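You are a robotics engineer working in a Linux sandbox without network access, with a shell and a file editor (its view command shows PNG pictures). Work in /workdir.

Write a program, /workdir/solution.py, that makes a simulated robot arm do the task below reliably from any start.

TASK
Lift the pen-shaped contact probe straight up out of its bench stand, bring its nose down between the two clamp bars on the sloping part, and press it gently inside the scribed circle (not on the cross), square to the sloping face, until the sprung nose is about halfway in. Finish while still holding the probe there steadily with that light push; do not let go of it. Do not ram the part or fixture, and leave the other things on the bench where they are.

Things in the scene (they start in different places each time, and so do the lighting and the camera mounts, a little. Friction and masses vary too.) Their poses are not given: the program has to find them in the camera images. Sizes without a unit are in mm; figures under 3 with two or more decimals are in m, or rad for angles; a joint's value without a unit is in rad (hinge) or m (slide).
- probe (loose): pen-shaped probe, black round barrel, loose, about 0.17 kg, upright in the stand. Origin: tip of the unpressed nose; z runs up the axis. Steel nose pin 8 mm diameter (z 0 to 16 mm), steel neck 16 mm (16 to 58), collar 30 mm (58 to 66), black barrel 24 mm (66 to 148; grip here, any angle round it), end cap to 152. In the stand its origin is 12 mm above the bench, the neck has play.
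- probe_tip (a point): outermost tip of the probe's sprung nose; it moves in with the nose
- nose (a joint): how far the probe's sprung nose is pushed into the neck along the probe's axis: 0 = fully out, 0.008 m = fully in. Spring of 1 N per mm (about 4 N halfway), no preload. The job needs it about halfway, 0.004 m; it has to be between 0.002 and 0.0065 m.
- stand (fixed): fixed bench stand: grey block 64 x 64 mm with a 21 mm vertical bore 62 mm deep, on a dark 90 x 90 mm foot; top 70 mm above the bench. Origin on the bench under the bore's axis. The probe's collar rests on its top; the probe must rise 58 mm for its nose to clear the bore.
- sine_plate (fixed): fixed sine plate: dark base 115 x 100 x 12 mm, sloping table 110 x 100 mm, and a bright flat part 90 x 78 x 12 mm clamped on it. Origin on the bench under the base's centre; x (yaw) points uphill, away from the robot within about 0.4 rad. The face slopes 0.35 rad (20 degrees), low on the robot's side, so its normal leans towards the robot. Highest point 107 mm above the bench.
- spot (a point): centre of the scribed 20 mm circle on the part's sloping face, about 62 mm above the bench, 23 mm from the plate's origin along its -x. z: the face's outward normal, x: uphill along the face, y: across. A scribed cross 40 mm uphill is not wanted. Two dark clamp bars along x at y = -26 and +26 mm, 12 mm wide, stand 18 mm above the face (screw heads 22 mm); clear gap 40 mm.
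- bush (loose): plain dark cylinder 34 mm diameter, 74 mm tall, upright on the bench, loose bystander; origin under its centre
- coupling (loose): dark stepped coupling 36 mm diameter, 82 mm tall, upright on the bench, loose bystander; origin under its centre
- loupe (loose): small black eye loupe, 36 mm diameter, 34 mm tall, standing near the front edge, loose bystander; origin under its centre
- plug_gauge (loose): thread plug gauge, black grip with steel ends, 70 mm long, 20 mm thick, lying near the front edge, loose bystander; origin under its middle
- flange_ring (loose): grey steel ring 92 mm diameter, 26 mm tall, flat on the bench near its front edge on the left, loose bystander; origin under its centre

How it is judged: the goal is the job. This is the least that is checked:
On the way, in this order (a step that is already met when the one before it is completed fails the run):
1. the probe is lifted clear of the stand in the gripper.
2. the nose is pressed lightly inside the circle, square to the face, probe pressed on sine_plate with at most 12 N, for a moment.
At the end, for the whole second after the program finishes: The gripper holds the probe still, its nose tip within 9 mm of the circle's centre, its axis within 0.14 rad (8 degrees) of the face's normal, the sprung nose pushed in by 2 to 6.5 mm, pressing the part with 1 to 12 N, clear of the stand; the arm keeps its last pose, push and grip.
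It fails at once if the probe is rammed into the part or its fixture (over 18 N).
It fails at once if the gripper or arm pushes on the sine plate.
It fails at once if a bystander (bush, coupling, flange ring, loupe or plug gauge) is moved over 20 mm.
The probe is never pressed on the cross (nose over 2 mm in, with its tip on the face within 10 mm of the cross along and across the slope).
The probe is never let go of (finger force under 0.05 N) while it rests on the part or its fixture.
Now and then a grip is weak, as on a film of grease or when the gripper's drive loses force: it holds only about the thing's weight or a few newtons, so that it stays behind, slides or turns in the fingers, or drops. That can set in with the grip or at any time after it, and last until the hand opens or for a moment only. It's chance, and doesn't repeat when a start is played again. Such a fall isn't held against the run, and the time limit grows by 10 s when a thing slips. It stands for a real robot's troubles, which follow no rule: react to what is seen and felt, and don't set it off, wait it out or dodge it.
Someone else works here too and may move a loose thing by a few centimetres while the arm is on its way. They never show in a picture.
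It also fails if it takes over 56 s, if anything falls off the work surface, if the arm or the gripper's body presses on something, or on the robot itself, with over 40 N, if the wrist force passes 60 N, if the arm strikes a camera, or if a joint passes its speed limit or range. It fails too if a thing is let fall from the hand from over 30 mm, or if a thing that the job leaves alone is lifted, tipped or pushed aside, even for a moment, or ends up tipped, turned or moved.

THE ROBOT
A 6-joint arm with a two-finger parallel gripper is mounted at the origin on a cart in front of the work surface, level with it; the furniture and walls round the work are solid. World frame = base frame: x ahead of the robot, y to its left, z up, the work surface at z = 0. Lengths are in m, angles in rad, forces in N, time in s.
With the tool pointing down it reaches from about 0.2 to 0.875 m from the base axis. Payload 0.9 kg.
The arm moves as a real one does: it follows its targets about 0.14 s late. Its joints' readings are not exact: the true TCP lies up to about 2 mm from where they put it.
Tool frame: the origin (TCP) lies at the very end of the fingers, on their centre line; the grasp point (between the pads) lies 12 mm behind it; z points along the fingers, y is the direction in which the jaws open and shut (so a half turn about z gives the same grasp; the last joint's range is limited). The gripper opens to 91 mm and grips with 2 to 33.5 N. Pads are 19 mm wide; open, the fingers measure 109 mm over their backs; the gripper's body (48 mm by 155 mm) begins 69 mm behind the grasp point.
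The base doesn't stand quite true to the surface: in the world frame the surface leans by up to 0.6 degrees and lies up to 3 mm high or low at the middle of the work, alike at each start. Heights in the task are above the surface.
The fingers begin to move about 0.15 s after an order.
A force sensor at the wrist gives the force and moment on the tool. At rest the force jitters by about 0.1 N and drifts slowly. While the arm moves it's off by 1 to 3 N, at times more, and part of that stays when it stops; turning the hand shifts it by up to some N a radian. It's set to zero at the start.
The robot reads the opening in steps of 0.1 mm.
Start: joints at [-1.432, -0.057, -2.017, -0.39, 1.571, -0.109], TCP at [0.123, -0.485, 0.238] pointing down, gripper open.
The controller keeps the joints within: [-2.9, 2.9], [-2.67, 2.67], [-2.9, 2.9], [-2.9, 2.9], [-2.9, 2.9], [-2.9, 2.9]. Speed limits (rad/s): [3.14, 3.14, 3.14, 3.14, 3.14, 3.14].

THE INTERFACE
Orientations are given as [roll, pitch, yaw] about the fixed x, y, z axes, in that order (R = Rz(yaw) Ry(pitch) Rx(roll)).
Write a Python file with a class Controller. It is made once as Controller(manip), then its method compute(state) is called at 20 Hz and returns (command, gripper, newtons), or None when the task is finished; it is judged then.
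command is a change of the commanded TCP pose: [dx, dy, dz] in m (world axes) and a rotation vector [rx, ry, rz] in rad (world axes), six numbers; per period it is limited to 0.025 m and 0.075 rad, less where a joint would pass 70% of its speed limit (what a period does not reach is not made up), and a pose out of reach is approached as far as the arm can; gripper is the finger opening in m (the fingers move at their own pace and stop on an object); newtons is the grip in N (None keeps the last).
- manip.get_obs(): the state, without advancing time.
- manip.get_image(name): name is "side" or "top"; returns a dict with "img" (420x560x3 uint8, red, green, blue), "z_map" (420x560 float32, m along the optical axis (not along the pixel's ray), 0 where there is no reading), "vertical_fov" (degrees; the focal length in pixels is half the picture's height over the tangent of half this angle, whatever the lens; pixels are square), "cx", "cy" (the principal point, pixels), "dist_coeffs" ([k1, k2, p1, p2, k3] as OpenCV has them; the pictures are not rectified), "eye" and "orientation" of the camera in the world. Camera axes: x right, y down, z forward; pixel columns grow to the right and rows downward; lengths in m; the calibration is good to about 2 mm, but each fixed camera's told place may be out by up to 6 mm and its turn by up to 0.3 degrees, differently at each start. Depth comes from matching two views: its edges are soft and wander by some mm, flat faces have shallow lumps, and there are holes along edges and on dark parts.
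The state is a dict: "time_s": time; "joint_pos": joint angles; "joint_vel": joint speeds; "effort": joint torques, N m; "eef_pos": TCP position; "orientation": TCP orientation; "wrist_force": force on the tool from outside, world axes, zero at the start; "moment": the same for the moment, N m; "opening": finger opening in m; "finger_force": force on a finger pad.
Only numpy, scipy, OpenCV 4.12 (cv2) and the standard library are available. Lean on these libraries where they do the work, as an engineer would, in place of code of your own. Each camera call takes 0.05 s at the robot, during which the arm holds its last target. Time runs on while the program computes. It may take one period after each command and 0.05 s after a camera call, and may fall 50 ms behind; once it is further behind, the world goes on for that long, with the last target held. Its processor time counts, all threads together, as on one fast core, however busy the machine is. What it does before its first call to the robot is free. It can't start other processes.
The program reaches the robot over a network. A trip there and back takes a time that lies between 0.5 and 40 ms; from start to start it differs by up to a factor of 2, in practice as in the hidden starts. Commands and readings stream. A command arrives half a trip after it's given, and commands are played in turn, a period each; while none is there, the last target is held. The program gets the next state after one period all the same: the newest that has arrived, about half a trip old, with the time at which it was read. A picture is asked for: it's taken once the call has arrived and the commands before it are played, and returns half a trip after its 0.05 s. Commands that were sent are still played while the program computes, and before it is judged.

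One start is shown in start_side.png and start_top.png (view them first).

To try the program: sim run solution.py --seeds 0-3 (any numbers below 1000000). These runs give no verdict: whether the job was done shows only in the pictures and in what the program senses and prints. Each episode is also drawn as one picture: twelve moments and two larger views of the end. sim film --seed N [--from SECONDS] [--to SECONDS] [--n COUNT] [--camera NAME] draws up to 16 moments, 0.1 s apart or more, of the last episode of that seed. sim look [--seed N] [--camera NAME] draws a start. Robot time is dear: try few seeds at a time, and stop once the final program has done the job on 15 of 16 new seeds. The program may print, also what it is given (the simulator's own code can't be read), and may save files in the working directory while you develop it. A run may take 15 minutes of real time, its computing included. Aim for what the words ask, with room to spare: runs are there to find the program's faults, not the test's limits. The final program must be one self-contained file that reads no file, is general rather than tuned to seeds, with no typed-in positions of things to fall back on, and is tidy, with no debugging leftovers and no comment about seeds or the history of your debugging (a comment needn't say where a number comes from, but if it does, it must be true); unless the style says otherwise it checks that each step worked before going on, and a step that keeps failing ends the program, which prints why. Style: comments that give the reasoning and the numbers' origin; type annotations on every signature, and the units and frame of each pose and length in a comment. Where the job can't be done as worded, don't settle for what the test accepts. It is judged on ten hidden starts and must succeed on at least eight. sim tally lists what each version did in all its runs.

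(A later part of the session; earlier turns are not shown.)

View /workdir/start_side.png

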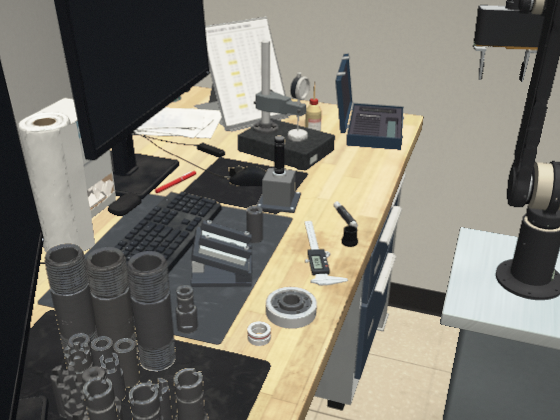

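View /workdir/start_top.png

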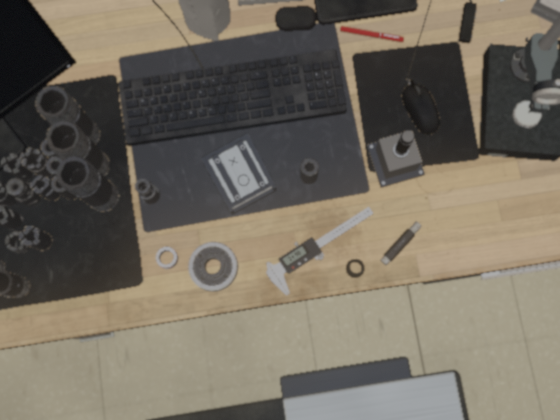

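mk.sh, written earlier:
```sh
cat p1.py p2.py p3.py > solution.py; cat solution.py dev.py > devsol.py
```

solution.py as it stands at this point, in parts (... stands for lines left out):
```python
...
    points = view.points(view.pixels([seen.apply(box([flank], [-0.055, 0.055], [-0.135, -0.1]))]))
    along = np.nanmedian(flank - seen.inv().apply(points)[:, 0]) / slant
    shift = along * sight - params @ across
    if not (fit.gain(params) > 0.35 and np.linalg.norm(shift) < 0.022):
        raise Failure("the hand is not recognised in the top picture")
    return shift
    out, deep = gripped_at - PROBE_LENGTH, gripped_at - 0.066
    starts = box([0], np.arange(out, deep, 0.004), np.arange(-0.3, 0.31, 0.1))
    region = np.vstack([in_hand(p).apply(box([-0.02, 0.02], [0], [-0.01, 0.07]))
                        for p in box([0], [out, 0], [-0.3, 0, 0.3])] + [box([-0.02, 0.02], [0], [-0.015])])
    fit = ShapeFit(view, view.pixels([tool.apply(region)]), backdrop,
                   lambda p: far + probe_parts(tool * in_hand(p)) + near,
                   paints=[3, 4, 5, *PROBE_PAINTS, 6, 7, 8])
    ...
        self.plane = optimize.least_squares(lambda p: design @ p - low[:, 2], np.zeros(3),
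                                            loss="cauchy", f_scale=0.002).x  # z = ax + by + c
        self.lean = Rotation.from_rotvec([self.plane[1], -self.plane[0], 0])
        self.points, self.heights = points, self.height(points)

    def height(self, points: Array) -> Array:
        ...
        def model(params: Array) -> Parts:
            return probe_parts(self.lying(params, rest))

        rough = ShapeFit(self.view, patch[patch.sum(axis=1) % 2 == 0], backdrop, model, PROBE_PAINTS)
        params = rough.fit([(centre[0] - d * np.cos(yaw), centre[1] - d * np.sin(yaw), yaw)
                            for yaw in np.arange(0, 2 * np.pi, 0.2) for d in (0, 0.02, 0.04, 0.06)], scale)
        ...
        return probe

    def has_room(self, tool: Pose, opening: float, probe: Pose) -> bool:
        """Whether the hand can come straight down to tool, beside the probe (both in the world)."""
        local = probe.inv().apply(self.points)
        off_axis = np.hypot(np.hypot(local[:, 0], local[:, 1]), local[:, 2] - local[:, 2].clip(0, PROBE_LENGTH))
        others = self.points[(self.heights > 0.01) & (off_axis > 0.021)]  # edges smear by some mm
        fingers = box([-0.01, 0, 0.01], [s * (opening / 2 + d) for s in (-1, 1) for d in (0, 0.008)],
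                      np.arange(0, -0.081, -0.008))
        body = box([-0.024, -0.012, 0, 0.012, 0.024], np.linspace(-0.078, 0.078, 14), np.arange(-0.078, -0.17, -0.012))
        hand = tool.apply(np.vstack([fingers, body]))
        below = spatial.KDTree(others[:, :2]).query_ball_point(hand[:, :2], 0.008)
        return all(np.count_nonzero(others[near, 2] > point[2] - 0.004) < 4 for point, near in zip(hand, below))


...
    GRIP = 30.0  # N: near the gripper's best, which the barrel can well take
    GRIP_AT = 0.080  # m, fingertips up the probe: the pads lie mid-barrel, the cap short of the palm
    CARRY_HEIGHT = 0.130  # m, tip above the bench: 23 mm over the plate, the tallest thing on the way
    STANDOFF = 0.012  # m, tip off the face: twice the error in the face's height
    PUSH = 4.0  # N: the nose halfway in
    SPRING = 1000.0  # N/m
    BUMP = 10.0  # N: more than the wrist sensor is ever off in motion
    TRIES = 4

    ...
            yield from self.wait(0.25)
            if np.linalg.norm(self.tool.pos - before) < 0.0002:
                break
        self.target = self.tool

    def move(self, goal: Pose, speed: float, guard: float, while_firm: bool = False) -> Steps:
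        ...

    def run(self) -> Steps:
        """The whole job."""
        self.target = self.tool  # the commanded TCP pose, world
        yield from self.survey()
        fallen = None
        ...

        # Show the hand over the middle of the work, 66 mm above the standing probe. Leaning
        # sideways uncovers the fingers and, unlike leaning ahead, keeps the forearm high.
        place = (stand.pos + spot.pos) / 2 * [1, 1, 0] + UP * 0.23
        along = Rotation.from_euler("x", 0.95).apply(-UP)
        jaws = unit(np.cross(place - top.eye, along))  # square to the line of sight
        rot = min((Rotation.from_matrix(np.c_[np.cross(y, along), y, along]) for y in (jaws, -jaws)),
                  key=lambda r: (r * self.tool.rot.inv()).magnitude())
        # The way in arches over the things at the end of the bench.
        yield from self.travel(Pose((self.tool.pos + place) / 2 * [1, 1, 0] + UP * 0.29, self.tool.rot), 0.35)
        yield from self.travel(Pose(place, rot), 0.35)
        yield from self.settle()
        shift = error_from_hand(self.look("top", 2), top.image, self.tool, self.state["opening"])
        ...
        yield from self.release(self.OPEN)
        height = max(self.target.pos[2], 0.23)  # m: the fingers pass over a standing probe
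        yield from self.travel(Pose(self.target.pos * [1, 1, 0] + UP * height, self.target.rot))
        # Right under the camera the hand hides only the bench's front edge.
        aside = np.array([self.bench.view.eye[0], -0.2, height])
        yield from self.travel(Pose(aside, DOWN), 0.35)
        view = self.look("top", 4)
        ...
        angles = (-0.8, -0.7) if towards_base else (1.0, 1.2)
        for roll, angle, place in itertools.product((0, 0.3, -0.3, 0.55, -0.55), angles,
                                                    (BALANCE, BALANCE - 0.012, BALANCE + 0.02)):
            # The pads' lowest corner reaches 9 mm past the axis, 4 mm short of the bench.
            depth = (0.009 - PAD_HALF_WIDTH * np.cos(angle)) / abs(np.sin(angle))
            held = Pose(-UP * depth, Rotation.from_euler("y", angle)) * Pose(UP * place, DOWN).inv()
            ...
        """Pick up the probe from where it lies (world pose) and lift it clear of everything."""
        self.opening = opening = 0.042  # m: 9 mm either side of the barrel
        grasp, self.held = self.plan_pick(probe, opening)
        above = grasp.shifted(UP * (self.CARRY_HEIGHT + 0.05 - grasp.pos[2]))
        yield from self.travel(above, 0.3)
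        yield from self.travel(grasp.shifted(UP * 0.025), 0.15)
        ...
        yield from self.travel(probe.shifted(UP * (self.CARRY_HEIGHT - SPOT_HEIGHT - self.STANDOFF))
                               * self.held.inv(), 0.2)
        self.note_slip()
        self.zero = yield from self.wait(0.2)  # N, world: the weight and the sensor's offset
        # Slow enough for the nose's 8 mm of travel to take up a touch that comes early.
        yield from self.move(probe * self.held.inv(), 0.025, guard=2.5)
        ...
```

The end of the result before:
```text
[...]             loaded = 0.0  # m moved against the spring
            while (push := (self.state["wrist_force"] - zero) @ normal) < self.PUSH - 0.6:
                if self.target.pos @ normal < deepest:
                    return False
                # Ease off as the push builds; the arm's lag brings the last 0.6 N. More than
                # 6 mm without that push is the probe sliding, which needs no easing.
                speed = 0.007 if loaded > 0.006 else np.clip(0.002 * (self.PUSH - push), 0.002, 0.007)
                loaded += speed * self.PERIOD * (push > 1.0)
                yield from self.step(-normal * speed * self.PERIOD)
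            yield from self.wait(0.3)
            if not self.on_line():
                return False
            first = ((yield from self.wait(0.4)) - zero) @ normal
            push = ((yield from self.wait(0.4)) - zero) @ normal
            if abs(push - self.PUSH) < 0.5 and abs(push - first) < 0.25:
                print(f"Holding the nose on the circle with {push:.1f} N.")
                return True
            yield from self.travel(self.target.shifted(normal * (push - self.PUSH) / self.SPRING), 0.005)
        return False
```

```bash
cd /workdir; cat > t8.py <<'E'
import pickle,glob,sys,numpy as np
from solution import *
np.set_printoptions(suppress=True,precision=1,linewidth=150); ims=[]
for fn in sorted(glob.glob(sys.argv[1])):
    d=pickle.load(open(fn,'rb')); S=Pose(*d['spot']);H=Pose(*d['held'])
    n,s,fr=d['imgs'][-1]; T=Pose(s['eef_pos'],Rotation.from_euler('xyz',s['orientation'])); print(fn,(S.inv()*T*H).pos*1e3,(Pose(UP*.08,DOWN)*H).pos*1e3)
    col=[]
    for f in(d['imgs'][4][2],fr):
        v=View([f],d['shifts']['side']); c=v.project(S.pos[None])[0].astype(int); r=18;k=9
        im=cv2.resize(f['img'][c[1]-r:c[1]+r,c[0]-r:c[0]+r,::-1],None,fx=k,fy=k,interpolation=cv2.INTER_CUBIC)
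        for p in v.project(S.apply(cylinder(.01,0))): cv2.circle(im,((p-c+r+.5)*k).astype(int),1,(0,0,255),-1)
        col.append(im)
    ims.append(np.vstack(col))
cv2.imwrite('pics/z.png',np.hstack(ims))
E
python3 t8.py 'runs/175*'
```

View /workdir/pics/z.png

```text
runs/17532_2279_90.pkl [ 0.3  0.2 -5.2] [ 0. -0.  0.]
runs/17532_2280_23.pkl [-0.1  0.7 -3.9] [ 0. -0.  0.]
runs/17532_2282_94.pkl [ 0.4  0.8 -3.5] [ 0. -0.  0.]
runs/17532_2285_63.pkl [ 0.5  0.8 -4.4] [ 0. -0.  0.]
runs/17578_2312_75.pkl [ 0.6  0.7 -4. ] [ 0. -0.  0.]
runs/17578_2315_91.pkl [ 0.4  1.  -2.8] [ 0. -0.  0.]
```

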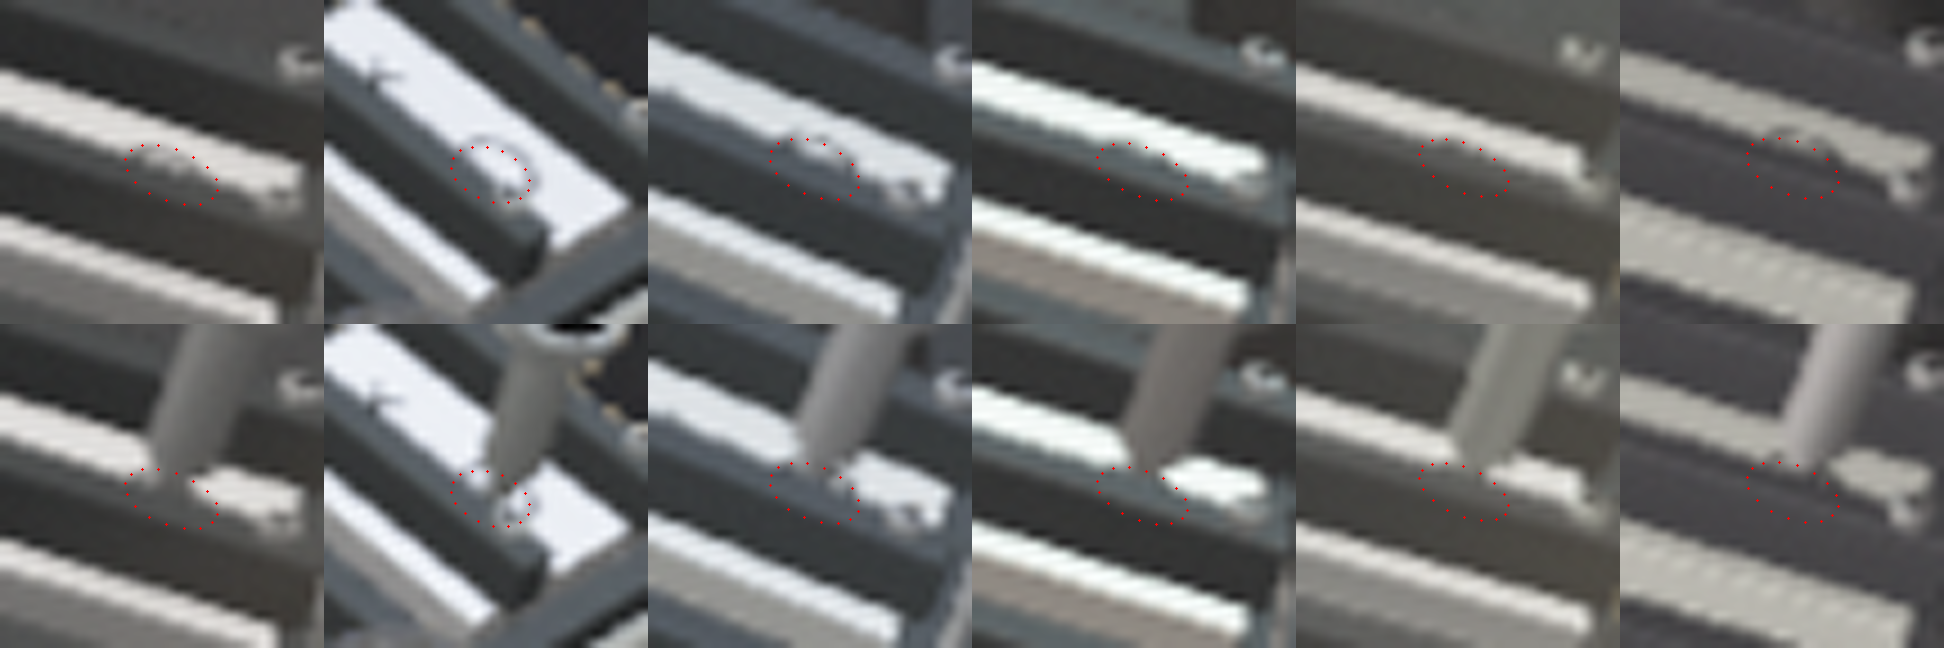

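```bash
cd /workdir; sim film --seed 44 --from 36.5 --to 42 --n 4; ls -t pics | head -8
```

```text
picture: /workdir/pics/part_1_44.png
part_1_44.png
z.png
film_40_45.png
film_40_44.png
film_40_43.png
film_40_42.png
film_40_41.png
film_40_40.png
```

```bash
cd /workdir; python3 -c "
import cv2,numpy as np
cv2.imwrite('pics/z.png',np.hstack([cv2.resize(cv2.imread(f'pics/film_40_{s}.png')[760:1010,760:1010],None,fx=3,fy=3,interpolation=cv2.INTER_CUBIC) for s in(43,44)]))"
```

View /workdir/pics/z.png

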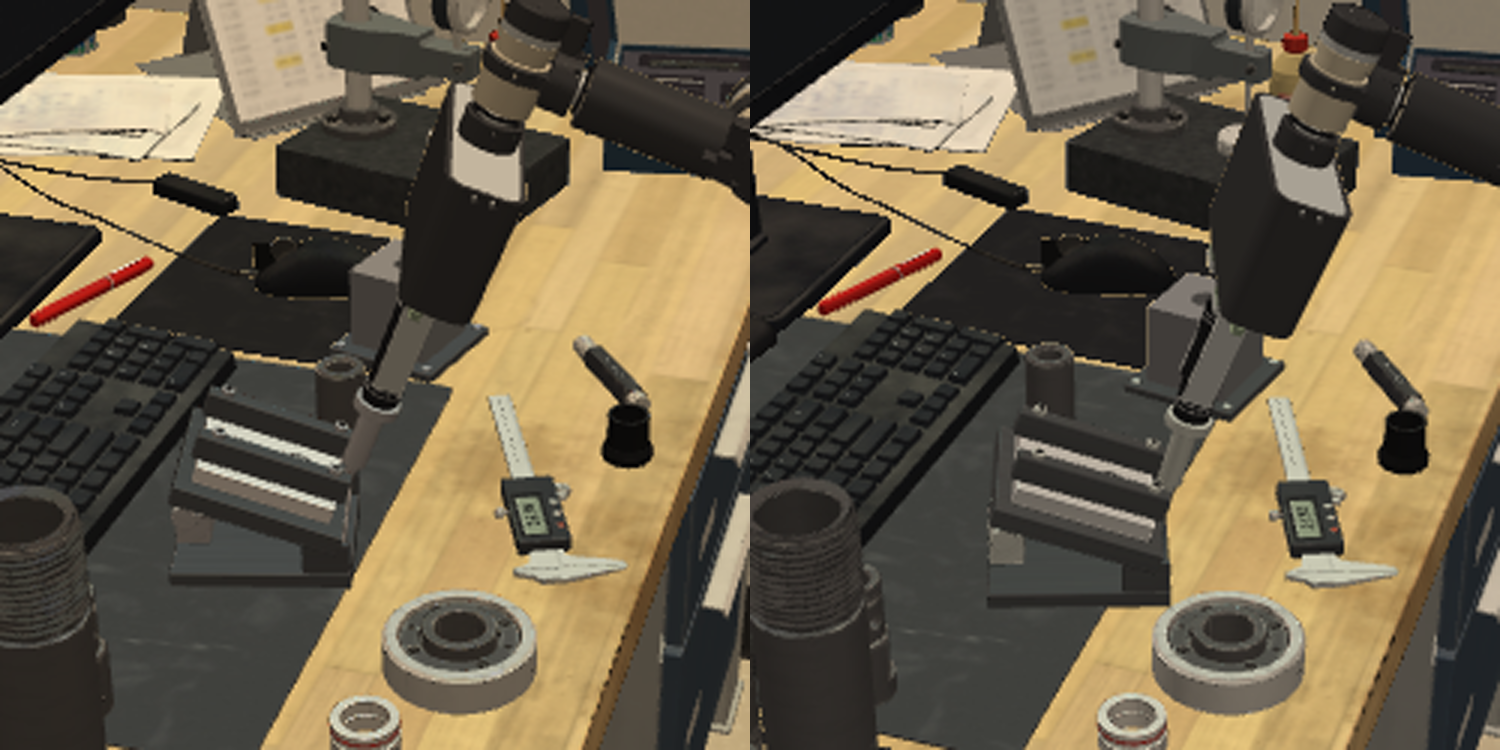

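```bash
cd /workdir; python3 - <<'E'
s=open('p3.py').read()
s=s.replace("twice the error in the face's height","well beyond the few mm its height is out").replace("more than the wrist sensor is ever off in motion","well above the 1 to 3 N that the wrist sensor is off in motion")
s=s.replace('''    TRIES = 4
''','''    TRIES = 4

    # Known once the step that finds them has run; lengths in m.
    target: Pose  # the commanded TCP pose, world
    spot: Pose  # the face frame, world
    seated: Pose  # the probe in its stand, world, with x towards uphill
    held: Pose  # the probe in the fingers, tool frame
    zero: Array  # wrist force with the probe in free air, N, world
    bench: Bench  # as at the start
    scene: Bench  # as after the probe was lost
    backdrops: dict[str, Array]  # each camera's first picture, without the probe
''')
s=s.replace("self.target = self.tool  # the commanded TCP pose, world","self.target = self.tool").replace("self.wait(0.2)  # N, world: the weight and the sensor's offset","self.wait(0.2)")
s=s.replace('''        yield from self.travel(Pose((self.tool.pos + place) / 2 * [1, 1, 0] + UP * 0.29, self.tool.rot), 0.35)
''','''        halfway = (self.tool.pos + place) / 2 * [1, 1, 0] + UP * 0.29  # m, world
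        yield from self.travel(Pose(halfway, self.tool.rot), 0.35)
''').replace("+ UP * 0.23\n        along","+ UP * 0.23  # m, world\n        along")
s=s.replace('''        # Right under the camera the hand hides only the bench's front edge.
        aside = np.array([self.bench.view.eye[0], -0.2, height])''','''        # Drawn back level with the camera the hand hides nothing on the bench; 0.2 m to the
        # side keeps it within the arm's reach.
        aside = np.array([self.bench.view.eye[0], -0.2, height])  # m, world''')
s=s.replace('''        above = grasp.shifted(UP * (self.CARRY_HEIGHT + 0.05 - grasp.pos[2]))''','''        above = grasp.shifted(UP * (0.18 - grasp.pos[2]))  # room for the nose to swing down''')
s=s.replace('''            # The pads' lowest corner reaches 9 mm past the axis, 4 mm short of the bench.''','''            # roll (rad) is about the barrel, place (m) up the probe. The pads' lowest corner
            # reaches 9 mm past the axis, 4 mm short of the bench.''')
open('p3.py','w').write(s)
s=open('p2.py').read()
s=s.replace("fit.gain(params) > 0.35 and","fit.gain(params) > 0.3 and")
s=s.replace('''                        for p in box([0], [out, 0], [-0.3, 0, 0.3])] + [box([-0.02, 0.02], [0], [-0.015])])''','''                        for p in box([0], [out, 0], [-0.3, 0, 0.3])]
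                       + [box([-0.02, 0.02], [0], [-0.015])])  # m, tool frame''')
s=s.replace('''        off_axis = np.hypot(np.hypot(local[:, 0], local[:, 1]), local[:, 2] - local[:, 2].clip(0, PROBE_LENGTH))
''','''        off_axis = np.linalg.norm(local - UP * local[:, 2:].clip(0, PROBE_LENGTH), axis=1)
''')
s=s.replace('''        fingers = box([-0.01''','''        # Sample points through the fingers and the body, m, tool frame.
        fingers = box([-0.01''').replace('''        body = box([-0.024, -0.012, 0, 0.012, 0.024], np.linspace(-0.078, 0.078, 14), np.arange(-0.078, -0.17, -0.012))''','''        body = box(np.linspace(-1, 1, 5) * BODY_HALF_THICKNESS, np.linspace(-0.078, 0.078, 14),
                   np.arange(-0.078, -0.17, -0.012))''')
s=s.replace('''        return all(np.count_nonzero(others[near, 2] > point[2] - 0.004) < 4 for point, near in zip(hand, below))''','''        # A few stray depth points are not an obstacle.
        return all(np.count_nonzero(others[near, 2] > point[2] - 0.004) < 4
                   for point, near in zip(hand, below))''')
s=s.replace('''    """Whether the hand can come straight down to tool, beside''','''    """Whether the hand, opening (m) wide, can come down to tool beside''').replace("the probe (both in the world).","the probe (world poses).")
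s=s.replace("        self.points, self.heights = points, self.height(points)","        self.points, self.heights = points, self.height(points)  # m: world, and above the surface")
s=s.replace("        rough = ShapeFit(self.view, patch[","        # Every other pixel is enough, and halves the time.\n        rough = ShapeFit(self.view, patch[")
open('p2.py','w').write(s)
E
sh mk.sh; awk 'length>110' solution.py; cp devsol.py rev.py; cat >> rev.py <<'E'
_D=Controller
class Controller(_D):
    first=True
    def carry(s,att):
        if s.first:
            s.first=False; P=Pose(np.array([.41,.08,.13]),Rotation.from_euler('z',.15)*Rotation.from_euler('y',.4))
            yield from s.travel(P*s.held.inv()); yield from s.travel(P.shifted(-UP*.115)*s.held.inv(),.15); s.opening=.06; yield from s.wait(2)
        yield from super().carry(att)
E
sim run rev.py --seeds 46; sed -n '1,/^# -* the arm/p' solution.py
```

```text
        crests = [self.lying(params, rest).apply(box([BARREL_RADIUS], [0], BALANCE + end + np.array([-0.008, 0.008])))
seed 46: ran (22.89 s, 1.92 s of it while the program computed)
  peaks (forces smoothed over 0.04 s; joint_speed as a share of its limit): {'wrist_N': 2.76, 'joint_speed': 0.4}
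  printed:
     t=4.6 cal [0.83 2.29 1.1 ] [-4.2  -2.57  2.09] [0.79]
     t=11.8 see [ 1.04 -0.31 -0.7 ] tip -0.2 gain 0.41 open 23.4 ff 30.0 [-0.09 -0.18 -1.92]
    The probe is not in the hand; looking for it.
     t=20.2 fallen [495.86  92.53  15.96] [-0.99 -0.12  0.02]
    Stopped: the fallen probe lies where the hand cannot get at it
     id 17736_2497_92 min ff 0.0
     end tip in face [-337.68 -327.85  215.31] F [-0.18 -0.35 -0.02] spot [557.99 164.68  65.17] bench z 3.895188671575342
seed 46 drawn, picture: /workdir/pics/film_41_46.png
1 run
"""Take the contact probe from its stand and hold its nose pressed on the scribed circle.

Plan: find the stand and the circle with the top camera; show the fingers to both cameras
to remove the error in their told poses; grip the barrel and lift; see how the probe lies
in the fingers; come down along the face's normal; set the push with the wrist sensor.

Units are m, rad, N and s. Points and directions are in the world frame unless a comment
names another one. Tool frame: origin at the fingertips, z along the fingers, y across the
jaws. Probe frame: origin at the nose's tip, z up the barrel. Face frame: origin at the
circle's centre, x uphill, z the outward normal.
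"""
from __future__ import annotations

import itertools
from dataclasses import dataclass
from typing import Any, Callable, Generator, Iterable, Sequence

import cv2
import numpy as np
from scipy import ndimage, optimize, spatial, special
from scipy.spatial.transform import Rotation

cv2.setNumThreads(1)  # all threads' time is charged, so more of them gain nothing

Array = np.ndarray
Parts = list[Array]  # convex solids or faces as corner points, the nearest to the camera last
Steps = Generator[Array, None, Any]  # yields one pose command per period

UP = np.array([0.0, 0.0, 1.0])
DOWN = Rotation.from_euler("x", np.pi)  # tool pointing down, its x ahead

# Sizes from the task description, m (rad for the slope).
STAND_HALF, STAND_TOP = 0.032, 0.070
PROBE_LENGTH, PROBE_SEAT = 0.152, 0.012  # the seat is the tip's height in the stand
BARREL_RADIUS, PAD_HALF_WIDTH, BODY_HALF_THICKNESS = 0.012, 0.0095, 0.024
SLOPE, SPOT_HEIGHT = 0.35, 0.062
BALANCE = 0.1  # m up the probe: about its centre of mass, as the barrel is most of it


class Failure(Exception):
    """A step could not be done; the message says why."""


def unit(vector: Array) -> Array:
    """The vector scaled to length one."""
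    return vector / np.linalg.norm(vector)


@dataclass(frozen=True)
class Pose:
    """A frame: its origin (m) and its orientation, both in the parent frame."""

    pos: Array
    rot: Rotation

    def apply(self, points: Array | Sequence[float]) -> Array:
        """Points of this frame in the parent frame, m."""
        return np.asarray(points) @ self.rot.as_matrix().T + self.pos

    def inv(self) -> Pose:
        """The parent frame as seen from this one."""
        return Pose(-self.rot.inv().apply(self.pos), self.rot.inv())

    def __mul__(self, child: Pose) -> Pose:
        return Pose(self.apply(child.pos), self.rot * child.rot)

    def shifted(self, offset: Array) -> Pose:
        """The same orientation, moved by offset (m, parent frame)."""
        return Pose(self.pos + offset, self.rot)

    def axis(self, index: int) -> Array:
        """This frame's x, y or z direction in the parent frame."""
        return self.rot.as_matrix()[:, index]


def turned_about_y(angle: float) -> Pose:
    """A frame turned about its parent's y axis, rad."""
    return Pose(np.zeros(3), Rotation.from_euler("y", angle))


# ---------------------------------------------------------------------------- cameras


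class View:
    """Frames of one camera, averaged, with the lens model to go between pixels and world."""

    def __init__(self, frames: list[dict[str, Any]], shift: Array) -> None:
        """shift (m, world) corrects the camera's told place."""
        first = frames[0]
        self.image = np.mean([f["img"] for f in frames], axis=0, dtype=np.float32)
        depths = np.array([f["z_map"] for f in frames])
        count = (depths > 0).sum(axis=0)
        self.depth = np.where(count > 0, depths.sum(axis=0) / np.maximum(count, 1), np.nan)
        focal = self.depth.shape[0] / 2 / np.tan(np.radians(first["vertical_fov"]) / 2)
        self.matrix = np.array([[focal, 0, first["cx"]], [0, focal, first["cy"]], [0, 0, 1]])
        self.distortion = np.asarray(first["dist_coeffs"], float)
        self.axes = Rotation.from_euler("xyz", first["orientation"]).as_matrix()
        self.eye = np.asarray(first["eye"], float) + shift

    def project(self, points: Array) -> Array:
        """Pixels (column, row) of world points (m)."""
        local = (points - self.eye) @ self.axes
        pixels, _ = cv2.projectPoints(local, np.zeros(3), np.zeros(3), self.matrix, self.distortion)
        return pixels[:, 0]

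    def points(self, pixels: Array) -> Array:
        """World points (m) of whole pixels (column, row); NaN where there is no depth."""
        flat = cv2.undistortPoints(pixels[:, None].astype(float), self.matrix, self.distortion)
        rays = np.c_[flat[:, 0], np.ones(len(pixels))] @ self.axes.T
        return self.eye + rays * self.depth[pixels[:, 1], pixels[:, 0], None]

    def mask(self, parts: Parts, margin: int = 0) -> Array:
        """Image of the parts' outlines, filled and grown by margin pixels."""
        mask = np.zeros(self.depth.shape, np.uint8)
        for part in parts:
            cv2.fillConvexPoly(mask, cv2.convexHull(self.project(part).round().astype(np.int32)), 1)
        return cv2.dilate(mask, np.ones((2 * margin + 1,) * 2, np.uint8))

    def pixels(self, parts: Parts, margin: int = 0) -> Array:
        """The pixels (column, row) of that mask."""
        return np.argwhere(self.mask(parts, margin))[:, ::-1]

    def exposed_alike(self, other: Array) -> Array:
        """An earlier picture scaled to this one's exposure, which changes as the arm comes by."""
        return other * np.median((self.image[::8, ::8] + 1) / (other[::8, ::8] + 1))

    def without(self, parts: Parts, margin: int) -> Array:
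        """The picture with the parts painted over in the colours around them."""
        filled = cv2.inpaint(self.image.astype(np.uint8), self.mask(parts, margin), 2, cv2.INPAINT_TELEA)
        return filled.astype(np.float32)


def box(x: Sequence[float], y: Sequence[float], z: Sequence[float]) -> Array:
    """Corners of a box (a face, if one range has a single value), m."""
    return np.array(list(itertools.product(x, y, z)), float)


def cylinder(radius: float, *heights: float) -> Array:
    """Rim points of a cylinder along z (a disc, for a single height), m."""
    angles = np.linspace(0, 2 * np.pi, 16, endpoint=False)
    return np.array([(radius * np.cos(a), radius * np.sin(a), z) for z in heights for a in angles])


class ShapeFit:
    """Fits a model of flat-coloured parts, drawn over a backdrop, to a patch of a picture.

    The colours are solved for at every pose, so the fit does not depend on the lighting.
    """

    EDGE_PX = 0.5  # softness of the drawn edges, about that of the pictures
    OUTLIER = 15.0  # grey levels; larger misfits count less (things the model leaves out)

    def __init__(self, view: View, pixels: Array, backdrop: Array,
                 model: Callable[[Array], Parts], paints: Sequence[int] | None = None) -> None:
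        """model gives the parts (m, world) for a parameter vector in m and rad.

        paints numbers each part's colour, where parts are to share one.
        """
        if len(pixels) < 100:
            raise Failure("the thing to be measured is outside the picture")
        self.view, self.model, self.paints = view, model, paints
        self.pixels = pixels.astype(np.float32)
        self.seen = view.image[pixels[:, 1], pixels[:, 0]]
        self.backdrop = view.exposed_alike(backdrop)[pixels[:, 1], pixels[:, 0]]

    def solve_colours(self, params: Array, edge_px: float = EDGE_PX) -> tuple[Array, Array]:
        """The parts' best colours and the misfit per pixel that they leave."""
        parts = self.model(params)
        corners = self.view.project(np.vstack(parts)).astype(np.float32)
        outlines = np.split(corners, np.cumsum([len(part) for part in parts])[:-1])
        uncovered, shares = np.ones(len(self.pixels), np.float32), []
        for outline in reversed(outlines):
            hull = cv2.convexHull(outline)[:, 0]
            edges = np.roll(hull, -1, axis=0) - hull
            normals = edges[:, ::-1] * np.float32([1, -1])
            normals /= np.linalg.norm(normals, axis=1, keepdims=True) + 1e-9
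            outside = (normals @ self.pixels.T - (normals * hull).sum(axis=1)[:, None]).max(axis=0)
            shares.append(uncovered * special.expit(-outside / edge_px))
            uncovered = uncovered - shares[-1]
        design = np.array(shares[::-1], float)
        if self.paints is not None:
            design = np.eye(max(self.paints) + 1)[:, self.paints] @ design
        wanted = self.seen - uncovered[:, None] * self.backdrop
        colours = np.linalg.solve(design @ design.T + 1e-3 * np.eye(len(design)), design @ wanted)
        return colours, wanted - design.T @ colours

    def cost(self, params: Array, edge_px: float = EDGE_PX) -> float:
        """Mean absolute misfit, grey levels."""
        return float(np.abs(self.solve_colours(params, edge_px)[1]).mean())

    def gain(self, params: Array) -> float:
        """Share of the difference between picture and backdrop that the model explains."""
        return 1 - self.cost(params) / float(np.abs(self.seen - self.backdrop).mean())

    def fit(self, starts: Iterable[Sequence[float]], scale: Sequence[float]) -> Array:
        """Refine the best of the starts; scale is each parameter's step for about a pixel."""
        start = min(map(np.array, starts), key=lambda p: self.cost(p, 2 * self.EDGE_PX))

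        def misfit(steps: Array) -> Array:
            return self.solve_colours(start + steps * scale)[1].ravel()

        def slopes(steps: Array) -> Array:
            # A twentieth of a pixel is well above the rounding of the float32 outlines.
            return optimize.approx_fprime(steps, misfit, 0.05)

        result = optimize.least_squares(misfit, np.zeros(len(start)), slopes, loss="soft_l1",
                                        f_scale=self.OUTLIER, ftol=1e-4, max_nfev=20)
        return start + result.x * scale


# ---------------------------------------------------------------------------- the scene


PROBE_PAINTS = (0, 0, 0, 2, 1, 1)  # of probe_parts: steel, black, and the collar's brighter top


def probe_parts(pose: Pose, lowest: float = 0.0) -> Parts:
    """The probe at a world pose, from the height lowest (m, probe frame) up, seen from above."""
    # Radius and heights of nose, neck, collar, the collar's top, barrel and end cap.
    sections = [(0.004, 0.0, 0.016), (0.008, 0.016, 0.058), (0.015, 0.058, 0.066),
                (0.015, 0.066), (BARREL_RADIUS, 0.066, PROBE_LENGTH), (0.011, PROBE_LENGTH)]
    return [pose.apply(cylinder(*section)) for section in sections if section[1] >= lowest]


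def shows_probe(fit: ShapeFit, params: Array) -> bool:
    """Whether a fit with PROBE_PAINTS has found steel that is clearly brighter than the barrel."""
    steel, black = fit.solve_colours(params)[0].mean(axis=1)[:2]
    return steel > black + 15


def stand_parts(pose: Pose, eye: Array) -> Parts:
    """The stand's block at a world pose, with the probe in it, as seen from eye (m, world)."""
    half, tall = [-STAND_HALF, STAND_HALF], [0.008, STAND_TOP]  # the foot is left out
    near = np.sign(pose.inv().apply(eye)) * STAND_HALF
    faces = [box([near[0]], half, tall), box(half, [near[1]], tall), box(half, half, [STAND_TOP])]
    seated = pose.shifted(pose.axis(2) * PROBE_SEAT)
    return [pose.apply(face) for face in faces] + probe_parts(seated, lowest=0.058)


def finger_parts(tool: Pose, opening: float, eye: Array) -> tuple[Parts, Parts]:
    """The fingers at a world pose, opening (m) apart: the one far from eye (m), and the near one.

    Sizes are fitted to pictures of the hand: a black pad 3 mm thick and 40 mm long, on a
    15 mm wide blade that thickens from 3 mm at its tip to 7 mm at its root.
    """
    eye = tool.inv().apply(eye)

    def finger(side: float) -> Parts:
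        def across(*offsets: float) -> Array:
            return side * (opening / 2 + np.array(offsets))

        def blade(*x: float) -> Array:
            return np.vstack([box(x, across(0.003, 0.0062), [0]),
                              box(x, across(0.003, 0.0098), [-0.066])])

        pad = box([-PAD_HALF_WIDTH, PAD_HALF_WIDTH], across(0, 0.003), [-0.0018, -0.040])
        solid, edge = blade(-0.0075, 0.0075), blade(0.0075 * np.sign(eye[0]))
        from_behind = side * eye[1] > 0.1
        return [tool.apply(part) for part in ([pad, solid] if from_behind else [solid, pad]) + [edge]]

    return finger(-np.sign(eye[1])), finger(np.sign(eye[1]))


def fit_alone(view: View, model: Callable[[Array], Parts], starts: Array,
              scale: Sequence[float]) -> tuple[Array, float]:
    """Fit a thing whose backdrop was never seen; returns the parameters and the fit's gain.

    The start is chosen by edges alone. After that the backdrop is guessed from the pixels
    just outside the model.
    """
    grey = cv2.GaussianBlur(view.image.mean(axis=2), (0, 0), 0.8)
    down, right = np.gradient(grey)

    def edge_strength(params: Array) -> float:
        hulls = [cv2.convexHull(view.project(part).astype(np.float32))[:, 0] for part in model(params)]
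        corners, edges = np.vstack(hulls), np.vstack([np.roll(h, -1, axis=0) - h for h in hulls])
        samples = (corners + np.linspace(0.1, 0.9, 8)[:, None, None] * edges).astype(np.float32)
        gx, gy = (cv2.remap(g, samples, None, cv2.INTER_LINEAR) for g in (right, down))
        lengths = np.linalg.norm(edges, axis=1)
        steps = np.abs(gx * edges[:, 1] - gy * edges[:, 0]) / lengths
        return float((np.sqrt(steps) * lengths).sum())  # the root keeps one glaring edge from winning

    params = max(starts, key=edge_strength)
    for _ in range(2):
        outline = model(params)
        fit = ShapeFit(view, view.pixels(outline, 2), view.without(outline, 2), model)
        params = fit.fit([params], scale)
    return params, fit.gain(params)


def error_from_hand(view: View, backdrop: Array, tool: Pose, opening: float) -> Array:
    """Shift (m, world) of a camera that puts the hand it sees where the arm says it is.

    Over the small work area a wrong turn of the camera looks like a wrong place, so one
    shift takes up both.
    """
    sight = unit(tool.pos - view.eye)
    across = np.linalg.svd(sight[None])[2][1:]
    far, near = finger_parts(tool, opening, view.eye)
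    half = opening / 2 + 0.028
    pixels = view.pixels([tool.apply(box([0], [-half, half], [-0.038, 0.030]))])
    fit = ShapeFit(view, pixels, backdrop, lambda p: [part + p @ across for part in far + near])
    # 6 mm of place, 0.3 degrees at 1.3 m and the arm's own 2 mm make 15 mm at the worst.
    params = fit.fit(itertools.product(np.arange(-0.015, 0.016, 0.003), repeat=2), [0.002, 0.002])

    # The fingers are too thin for depth; the error along the sight comes from the body's flank.
    seen, slant = tool.shifted(params @ across), tool.axis(0) @ sight
    flank = -np.sign(slant) * BODY_HALF_THICKNESS
    points = view.points(view.pixels([seen.apply(box([flank], [-0.055, 0.055], [-0.135, -0.1]))]))
    along = np.nanmedian(flank - seen.inv().apply(points)[:, 0]) / slant
    shift = along * sight - params @ across
    if not (fit.gain(params) > 0.3 and np.linalg.norm(shift) < 0.022):
        raise Failure("the hand is not recognised in the top picture")
    return shift


def error_from_stand(view: View, stand: Pose) -> Array:
    """Shift (m, world) of a camera that puts the stand and probe it sees at stand (world)."""
    across = np.linalg.svd((stand.pos - view.eye)[None])[2][1:]
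    parts = stand_parts(stand, view.eye)
    starts = np.array(list(itertools.product(np.arange(-0.016, 0.017, 0.002), repeat=2)))
    params, gain = fit_alone(view, lambda p: [part + p @ across for part in parts], starts, [0.002] * 2)
    if gain < 0.5:
        raise Failure("the stand is not recognised in the side picture")
    return -params @ across


def held_probe(view: View, backdrop: Array, tool: Pose, opening: float, expected: Pose) -> Pose | None:
    """The probe's pose in the tool frame as the side camera sees it; None if it is unclear.

    From the expected pose (tool frame) the pads leave the probe three freedoms: across the
    pads, along its own axis, and turning between them.
    """
    far, near = finger_parts(tool, opening, view.eye)
    pivot = np.array([0, 0, -0.02])  # middle of the pads, m, tool frame

    def in_hand(p: Array) -> Pose:
        turn = Rotation.from_euler("y", p[2])
        slid = expected.shifted(expected.rot.apply([p[0], 0, p[1]]))
        return Pose(pivot - turn.apply(pivot), turn) * slid

    # From where the end cap leaves the pads to where the collar meets the fingertips.
    gripped_at = expected.inv().pos[2]
    out, deep = gripped_at - PROBE_LENGTH, gripped_at - 0.066
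    starts = box([0], np.arange(out, deep, 0.004), np.arange(-0.3, 0.31, 0.1))
    region = np.vstack([in_hand(p).apply(box([-0.02, 0.02], [0], [-0.01, 0.07]))
                        for p in box([0], [out, 0], [-0.3, 0, 0.3])]
                       + [box([-0.02, 0.02], [0], [-0.015])])  # m, tool frame
    fit = ShapeFit(view, view.pixels([tool.apply(region)]), backdrop,
                   lambda p: far + probe_parts(tool * in_hand(p)) + near,
                   paints=[3, 4, 5, *PROBE_PAINTS, 6, 7, 8])
    params = fit.fit(starts, [0.002, 0.002, 0.03])
    return in_hand(params) if fit.gain(params) > 0.25 and shows_probe(fit, params) else None


class Bench:
    """The work surface, and the heights above it, as the top camera sees them."""

    CELL = 0.004  # m, about two pixels of the top camera on the bench
    NEAR, FAR = 0.25, 0.80  # m from the base: where the arm works well, pointing down

    def __init__(self, view: View) -> None:
        self.view = view
        points = view.points(np.argwhere(np.isfinite(view.depth))[:, ::-1])
        reach = np.hypot(points[:, 0], points[:, 1])
        points = points[(points[:, 0] > self.NEAR) & (reach < self.FAR) & (points[:, 2] > -0.03)]
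        # Camera error, offset and lean together leave the surface within 20 mm of z = 0.
        low = points[points[:, 2] < 0.02][::20]
        design = np.c_[low[:, :2], np.ones(len(low))]
        self.plane = optimize.least_squares(lambda p: design @ p - low[:, 2], np.zeros(3),
                                            loss="cauchy", f_scale=0.002).x  # z = ax + by + c
        self.lean = Rotation.from_rotvec([self.plane[1], -self.plane[0], 0])
        self.points, self.heights = points, self.height(points)  # m: world, and above the surface

    def height(self, points: Array) -> Array:
        """Heights (m) of world points above the surface."""
        return points[..., 2] - points[..., :2] @ self.plane[:2] - self.plane[2]

    def pose(self, x: float, y: float, yaw: float, height: float = 0.0) -> Pose:
        """World pose of a frame standing on the surface at x, y, raised by height (m, rad)."""
        rot = self.lean * Rotation.from_euler("z", yaw)
        return Pose(np.array([x, y, self.plane @ [x, y, 1]]) + rot.apply(UP * height), rot)

    def blobs(self, low: float, high: float, width: float = 0.0) -> list[Array]:
        """Connected groups of points (m, world) between two heights above the surface (m).

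        Whatever is narrower than width (m) is left out, which parts a thing from a slim neighbour.
        """
        points = self.points[(self.heights > low) & (self.heights < high)]
        cells = ((points[:, :2] + self.FAR) / self.CELL).astype(int)
        grid = np.zeros((int(2 * self.FAR / self.CELL) + 1,) * 2, np.uint8)
        grid[cells[:, 0], cells[:, 1]] = 1
        grid = cv2.morphologyEx(grid, cv2.MORPH_CLOSE, np.ones((3, 3), np.uint8))
        disc = cv2.getStructuringElement(cv2.MORPH_ELLIPSE, (int(width / self.CELL) | 1,) * 2)
        labels = cv2.connectedComponents(cv2.morphologyEx(grid, cv2.MORPH_OPEN, disc))[1]
        labels = labels[cells[:, 0], cells[:, 1]]
        return [points[labels == n] for n in np.flatnonzero(np.bincount(labels) >= 20) if n]

    def upright_probes(self) -> list[Array]:
        """Places (m, world) with something slim of the seated probe's height on a 70 mm block."""
        places = []
        for blob in self.blobs(0.14, 0.19):  # the end cap stands 164 mm above the bench
            centre = np.median(blob, axis=0)
            distance = np.linalg.norm(self.points[:, :2] - centre[:2], axis=1)
            block, foot = (self.heights[(distance > r) & (distance < r + 0.01)] for r in (0.02, 0.05))
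            if (min(len(block), len(foot)) > 50 and abs(np.median(block) - STAND_TOP) < 0.012
                    and np.median(foot) < 0.025 and self.heights[distance < 0.03].max() < 0.19):
                places.append(centre)
        return places

    def find_stand(self) -> Pose:
        """World pose of the stand's origin, from the edges of its block and of the probe."""
        offsets = np.arange(-0.006, 0.007, 0.003)  # depth places the end cap to about 5 mm
        starts = box(offsets, offsets, np.arange(0, np.pi / 2, 0.13))
        found = [fit_alone(self.view, lambda p: stand_parts(self.pose(*p), self.view.eye),
                           starts + [x, y, 0], [0.002, 0.002, 0.05])
                 for x, y, _ in self.upright_probes()]
        params, gain = max(found, key=lambda item: item[1], default=(None, 0.0))
        if gain < 0.5:
            raise Failure("no stand with the probe in it is seen")
        return self.pose(*params)

    def find_spot(self) -> Pose:
        """World pose of the face frame, from the part, its clamps and its scribed marks."""
        def face(p: Array) -> Pose:
            return self.pose(*p, SPOT_HEIGHT) * turned_about_y(-SLOPE)

        # Face frame: table, part, ring (two discs), cross (two strokes), clamp bars. The
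        # pictures show the circle 18 mm downhill of the part's middle.
        length, stroke = [-0.027, 0.063], box([-0.008, 0.008], [-0.0006, 0.0006], [0])
        shapes = [box([-0.1, 0.1], [-0.1, 0.1], [0]), box(length, [-0.039, 0.039], [0]),
                  cylinder(0.0106, 0), cylinder(0.0094, 0)]
        shapes += [Rotation.from_euler("z", s * np.pi / 4).apply(stroke) + [0.04, 0, 0] for s in (-1, 1)]
        shapes += [box(length, [s * 0.020, s * 0.032], [0, 0.018]) for s in (-1, 1)]
        table = box([-0.033, 0.069], [-0.046, 0.046], [0])

        found = []
        for blob in self.blobs(0.04, 0.115, width=0.045):
            centre, size, angle = cv2.minAreaRect(blob[:, :2].astype(np.float32))
            if min(size) < 0.085 or max(size) > 0.18:  # the table is 110 x 100 mm
                continue
            yaw = (np.radians(angle) + np.pi / 4) % (np.pi / 2) - np.pi / 4  # uphill is away
            params = np.array([centre[0] - 0.023 * np.cos(yaw), centre[1] - 0.023 * np.sin(yaw), yaw])
            starts = params + box([-0.01, 0, 0.01], np.arange(-0.012, 0.013, 0.004), [-0.15, 0, 0.15])
            for _ in range(2):  # the second time on a patch that lies wholly on the table
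                fit = ShapeFit(self.view, self.view.pixels([face(params).apply(table)]), self.view.image,
                               lambda p: [face(p).apply(shape) for shape in shapes])
                params = fit.fit(starts, [0.002, 0.002, 0.04])
                starts = [params]
            _, part, line, inside = fit.solve_colours(params)[0].mean(axis=1)[:4]
            if line < 0.88 * min(part, inside):  # there is a dark ring on a bright face
                found.append((fit.cost(params) / fit.seen.std(), face(params)))
        misfit, spot = min(found, key=lambda item: item[0], default=(np.inf, None))
        if misfit > 0.4:
            raise Failure("no sloping part with a scribed circle is seen")
        return spot

    def lying(self, params: Array, rest: Array) -> Pose:
        """World pose (x up) of a lying probe.

        params: x, y of its balance point (m) and the nose's yaw (rad); rest: that point's
        height above the surface (m) and the nose's rise (rad).
        """
        barrel = self.pose(*params, rest[0]) * turned_about_y(-np.pi / 2 - rest[1])
        return barrel.shifted(-barrel.axis(2) * BALANCE)

    def fit_lying(self, centre: Array, backdrop: Array) -> tuple[float, Pose]:
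        """The best lying probe near centre (m, world), and how much of the picture it explains."""
        rest = np.array([0.013, 0.03])  # on its collar and the barrel's end
        patch = self.view.pixels([self.pose(*centre[:2], 0, rest[0]).apply(cylinder(0.12, 0))])
        scale = [0.002, 0.002, 0.03]

        def model(params: Array) -> Parts:
            return probe_parts(self.lying(params, rest))

        # Every other pixel is enough, and halves the time.
        rough = ShapeFit(self.view, patch[patch.sum(axis=1) % 2 == 0], backdrop, model, PROBE_PAINTS)
        params = rough.fit([(centre[0] - d * np.cos(yaw), centre[1] - d * np.sin(yaw), yaw)
                            for yaw in np.arange(0, 2 * np.pi, 0.2) for d in (0, 0.02, 0.04, 0.06)], scale)
        # The barrel alone fits either way round, so the other way gets a try of its own.
        params = min(params, rough.fit([params + [0, 0, np.pi]], scale), key=rough.cost)

        # It may have come to rest on something: read the barrel's crest near both ends.
        ends = np.array([-0.02, 0.035])  # m from the balance point
        crests = [self.lying(params, rest).apply(box([BARREL_RADIUS], [0], BALANCE + end + np.array([-0.008, 0.008])))
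                  for end in ends]
        axis = [np.nanmedian(self.height(self.view.points(self.view.pixels([crest], 1)))) - BARREL_RADIUS
                for crest in crests]
        if np.min(axis) > 0 and np.max(axis) > rest[0] + 0.006:
            slope, height = np.polyfit(ends, axis, 1)
            rest = np.array([height, -np.arctan(slope)])
            params = rough.fit([params], scale)
        explained = np.abs(rough.seen - rough.backdrop).mean() - rough.cost(params)
        return explained if shows_probe(rough, params) else 0.0, self.lying(params, rest)

    def find_fallen(self, before: View, backdrop: Array) -> Pose:
        """World pose (x up) of the probe where it lies, from what differs from the first view."""
        nearer = np.nan_to_num(before.depth - self.view.depth).astype(np.float32)  # m
        changed = np.abs(self.view.image - self.view.exposed_alike(backdrop)).max(axis=2) > 20
        changed |= cv2.medianBlur(nearer, 5) > 0.012
        changed &= ~ndimage.binary_dilation(nearer > 0.15, iterations=8)  # the arm
        labels = ndimage.label(ndimage.binary_closing(ndimage.binary_opening(changed), iterations=2))[0]
        found = []
        for label in np.flatnonzero(np.bincount(labels.ravel()) > 150)[1:]:  # the probe covers some 800
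            points = self.view.points(np.argwhere(labels == label)[:, ::-1])
            points = points[self.height(points) > -0.01]  # the floor does not count
            if len(points) > 100 and np.median(self.height(points)) < 0.12:
                found.append(self.fit_lying(points.mean(axis=0), backdrop))
        explained, probe = max(found, key=lambda item: item[0], default=(0.0, None))
        if explained < 0.4:
            raise Failure("the probe was lost and is not seen on the bench")
        return probe

    def has_room(self, tool: Pose, opening: float, probe: Pose) -> bool:
        """Whether the hand, opening (m) wide, can come down to tool beside the probe (world poses)."""
        local = probe.inv().apply(self.points)
        off_axis = np.linalg.norm(local - UP * local[:, 2:].clip(0, PROBE_LENGTH), axis=1)
        others = self.points[(self.heights > 0.01) & (off_axis > 0.021)]  # edges smear by some mm
        # Sample points through the fingers and the body, m, tool frame.
        fingers = box([-0.01, 0, 0.01], [s * (opening / 2 + d) for s in (-1, 1) for d in (0, 0.008)],
                      np.arange(0, -0.081, -0.008))
        body = box(np.linspace(-1, 1, 5) * BODY_HALF_THICKNESS, np.linspace(-0.078, 0.078, 14),
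                   np.arange(-0.078, -0.17, -0.012))
        hand = tool.apply(np.vstack([fingers, body]))
        below = spatial.KDTree(others[:, :2]).query_ball_point(hand[:, :2], 0.008)
        # A few stray depth points are not an obstacle.
        return all(np.count_nonzero(others[near, 2] > point[2] - 0.004) < 4
                   for point, near in zip(hand, below))


# ---------------------------------------------------------------------------- the arm
```

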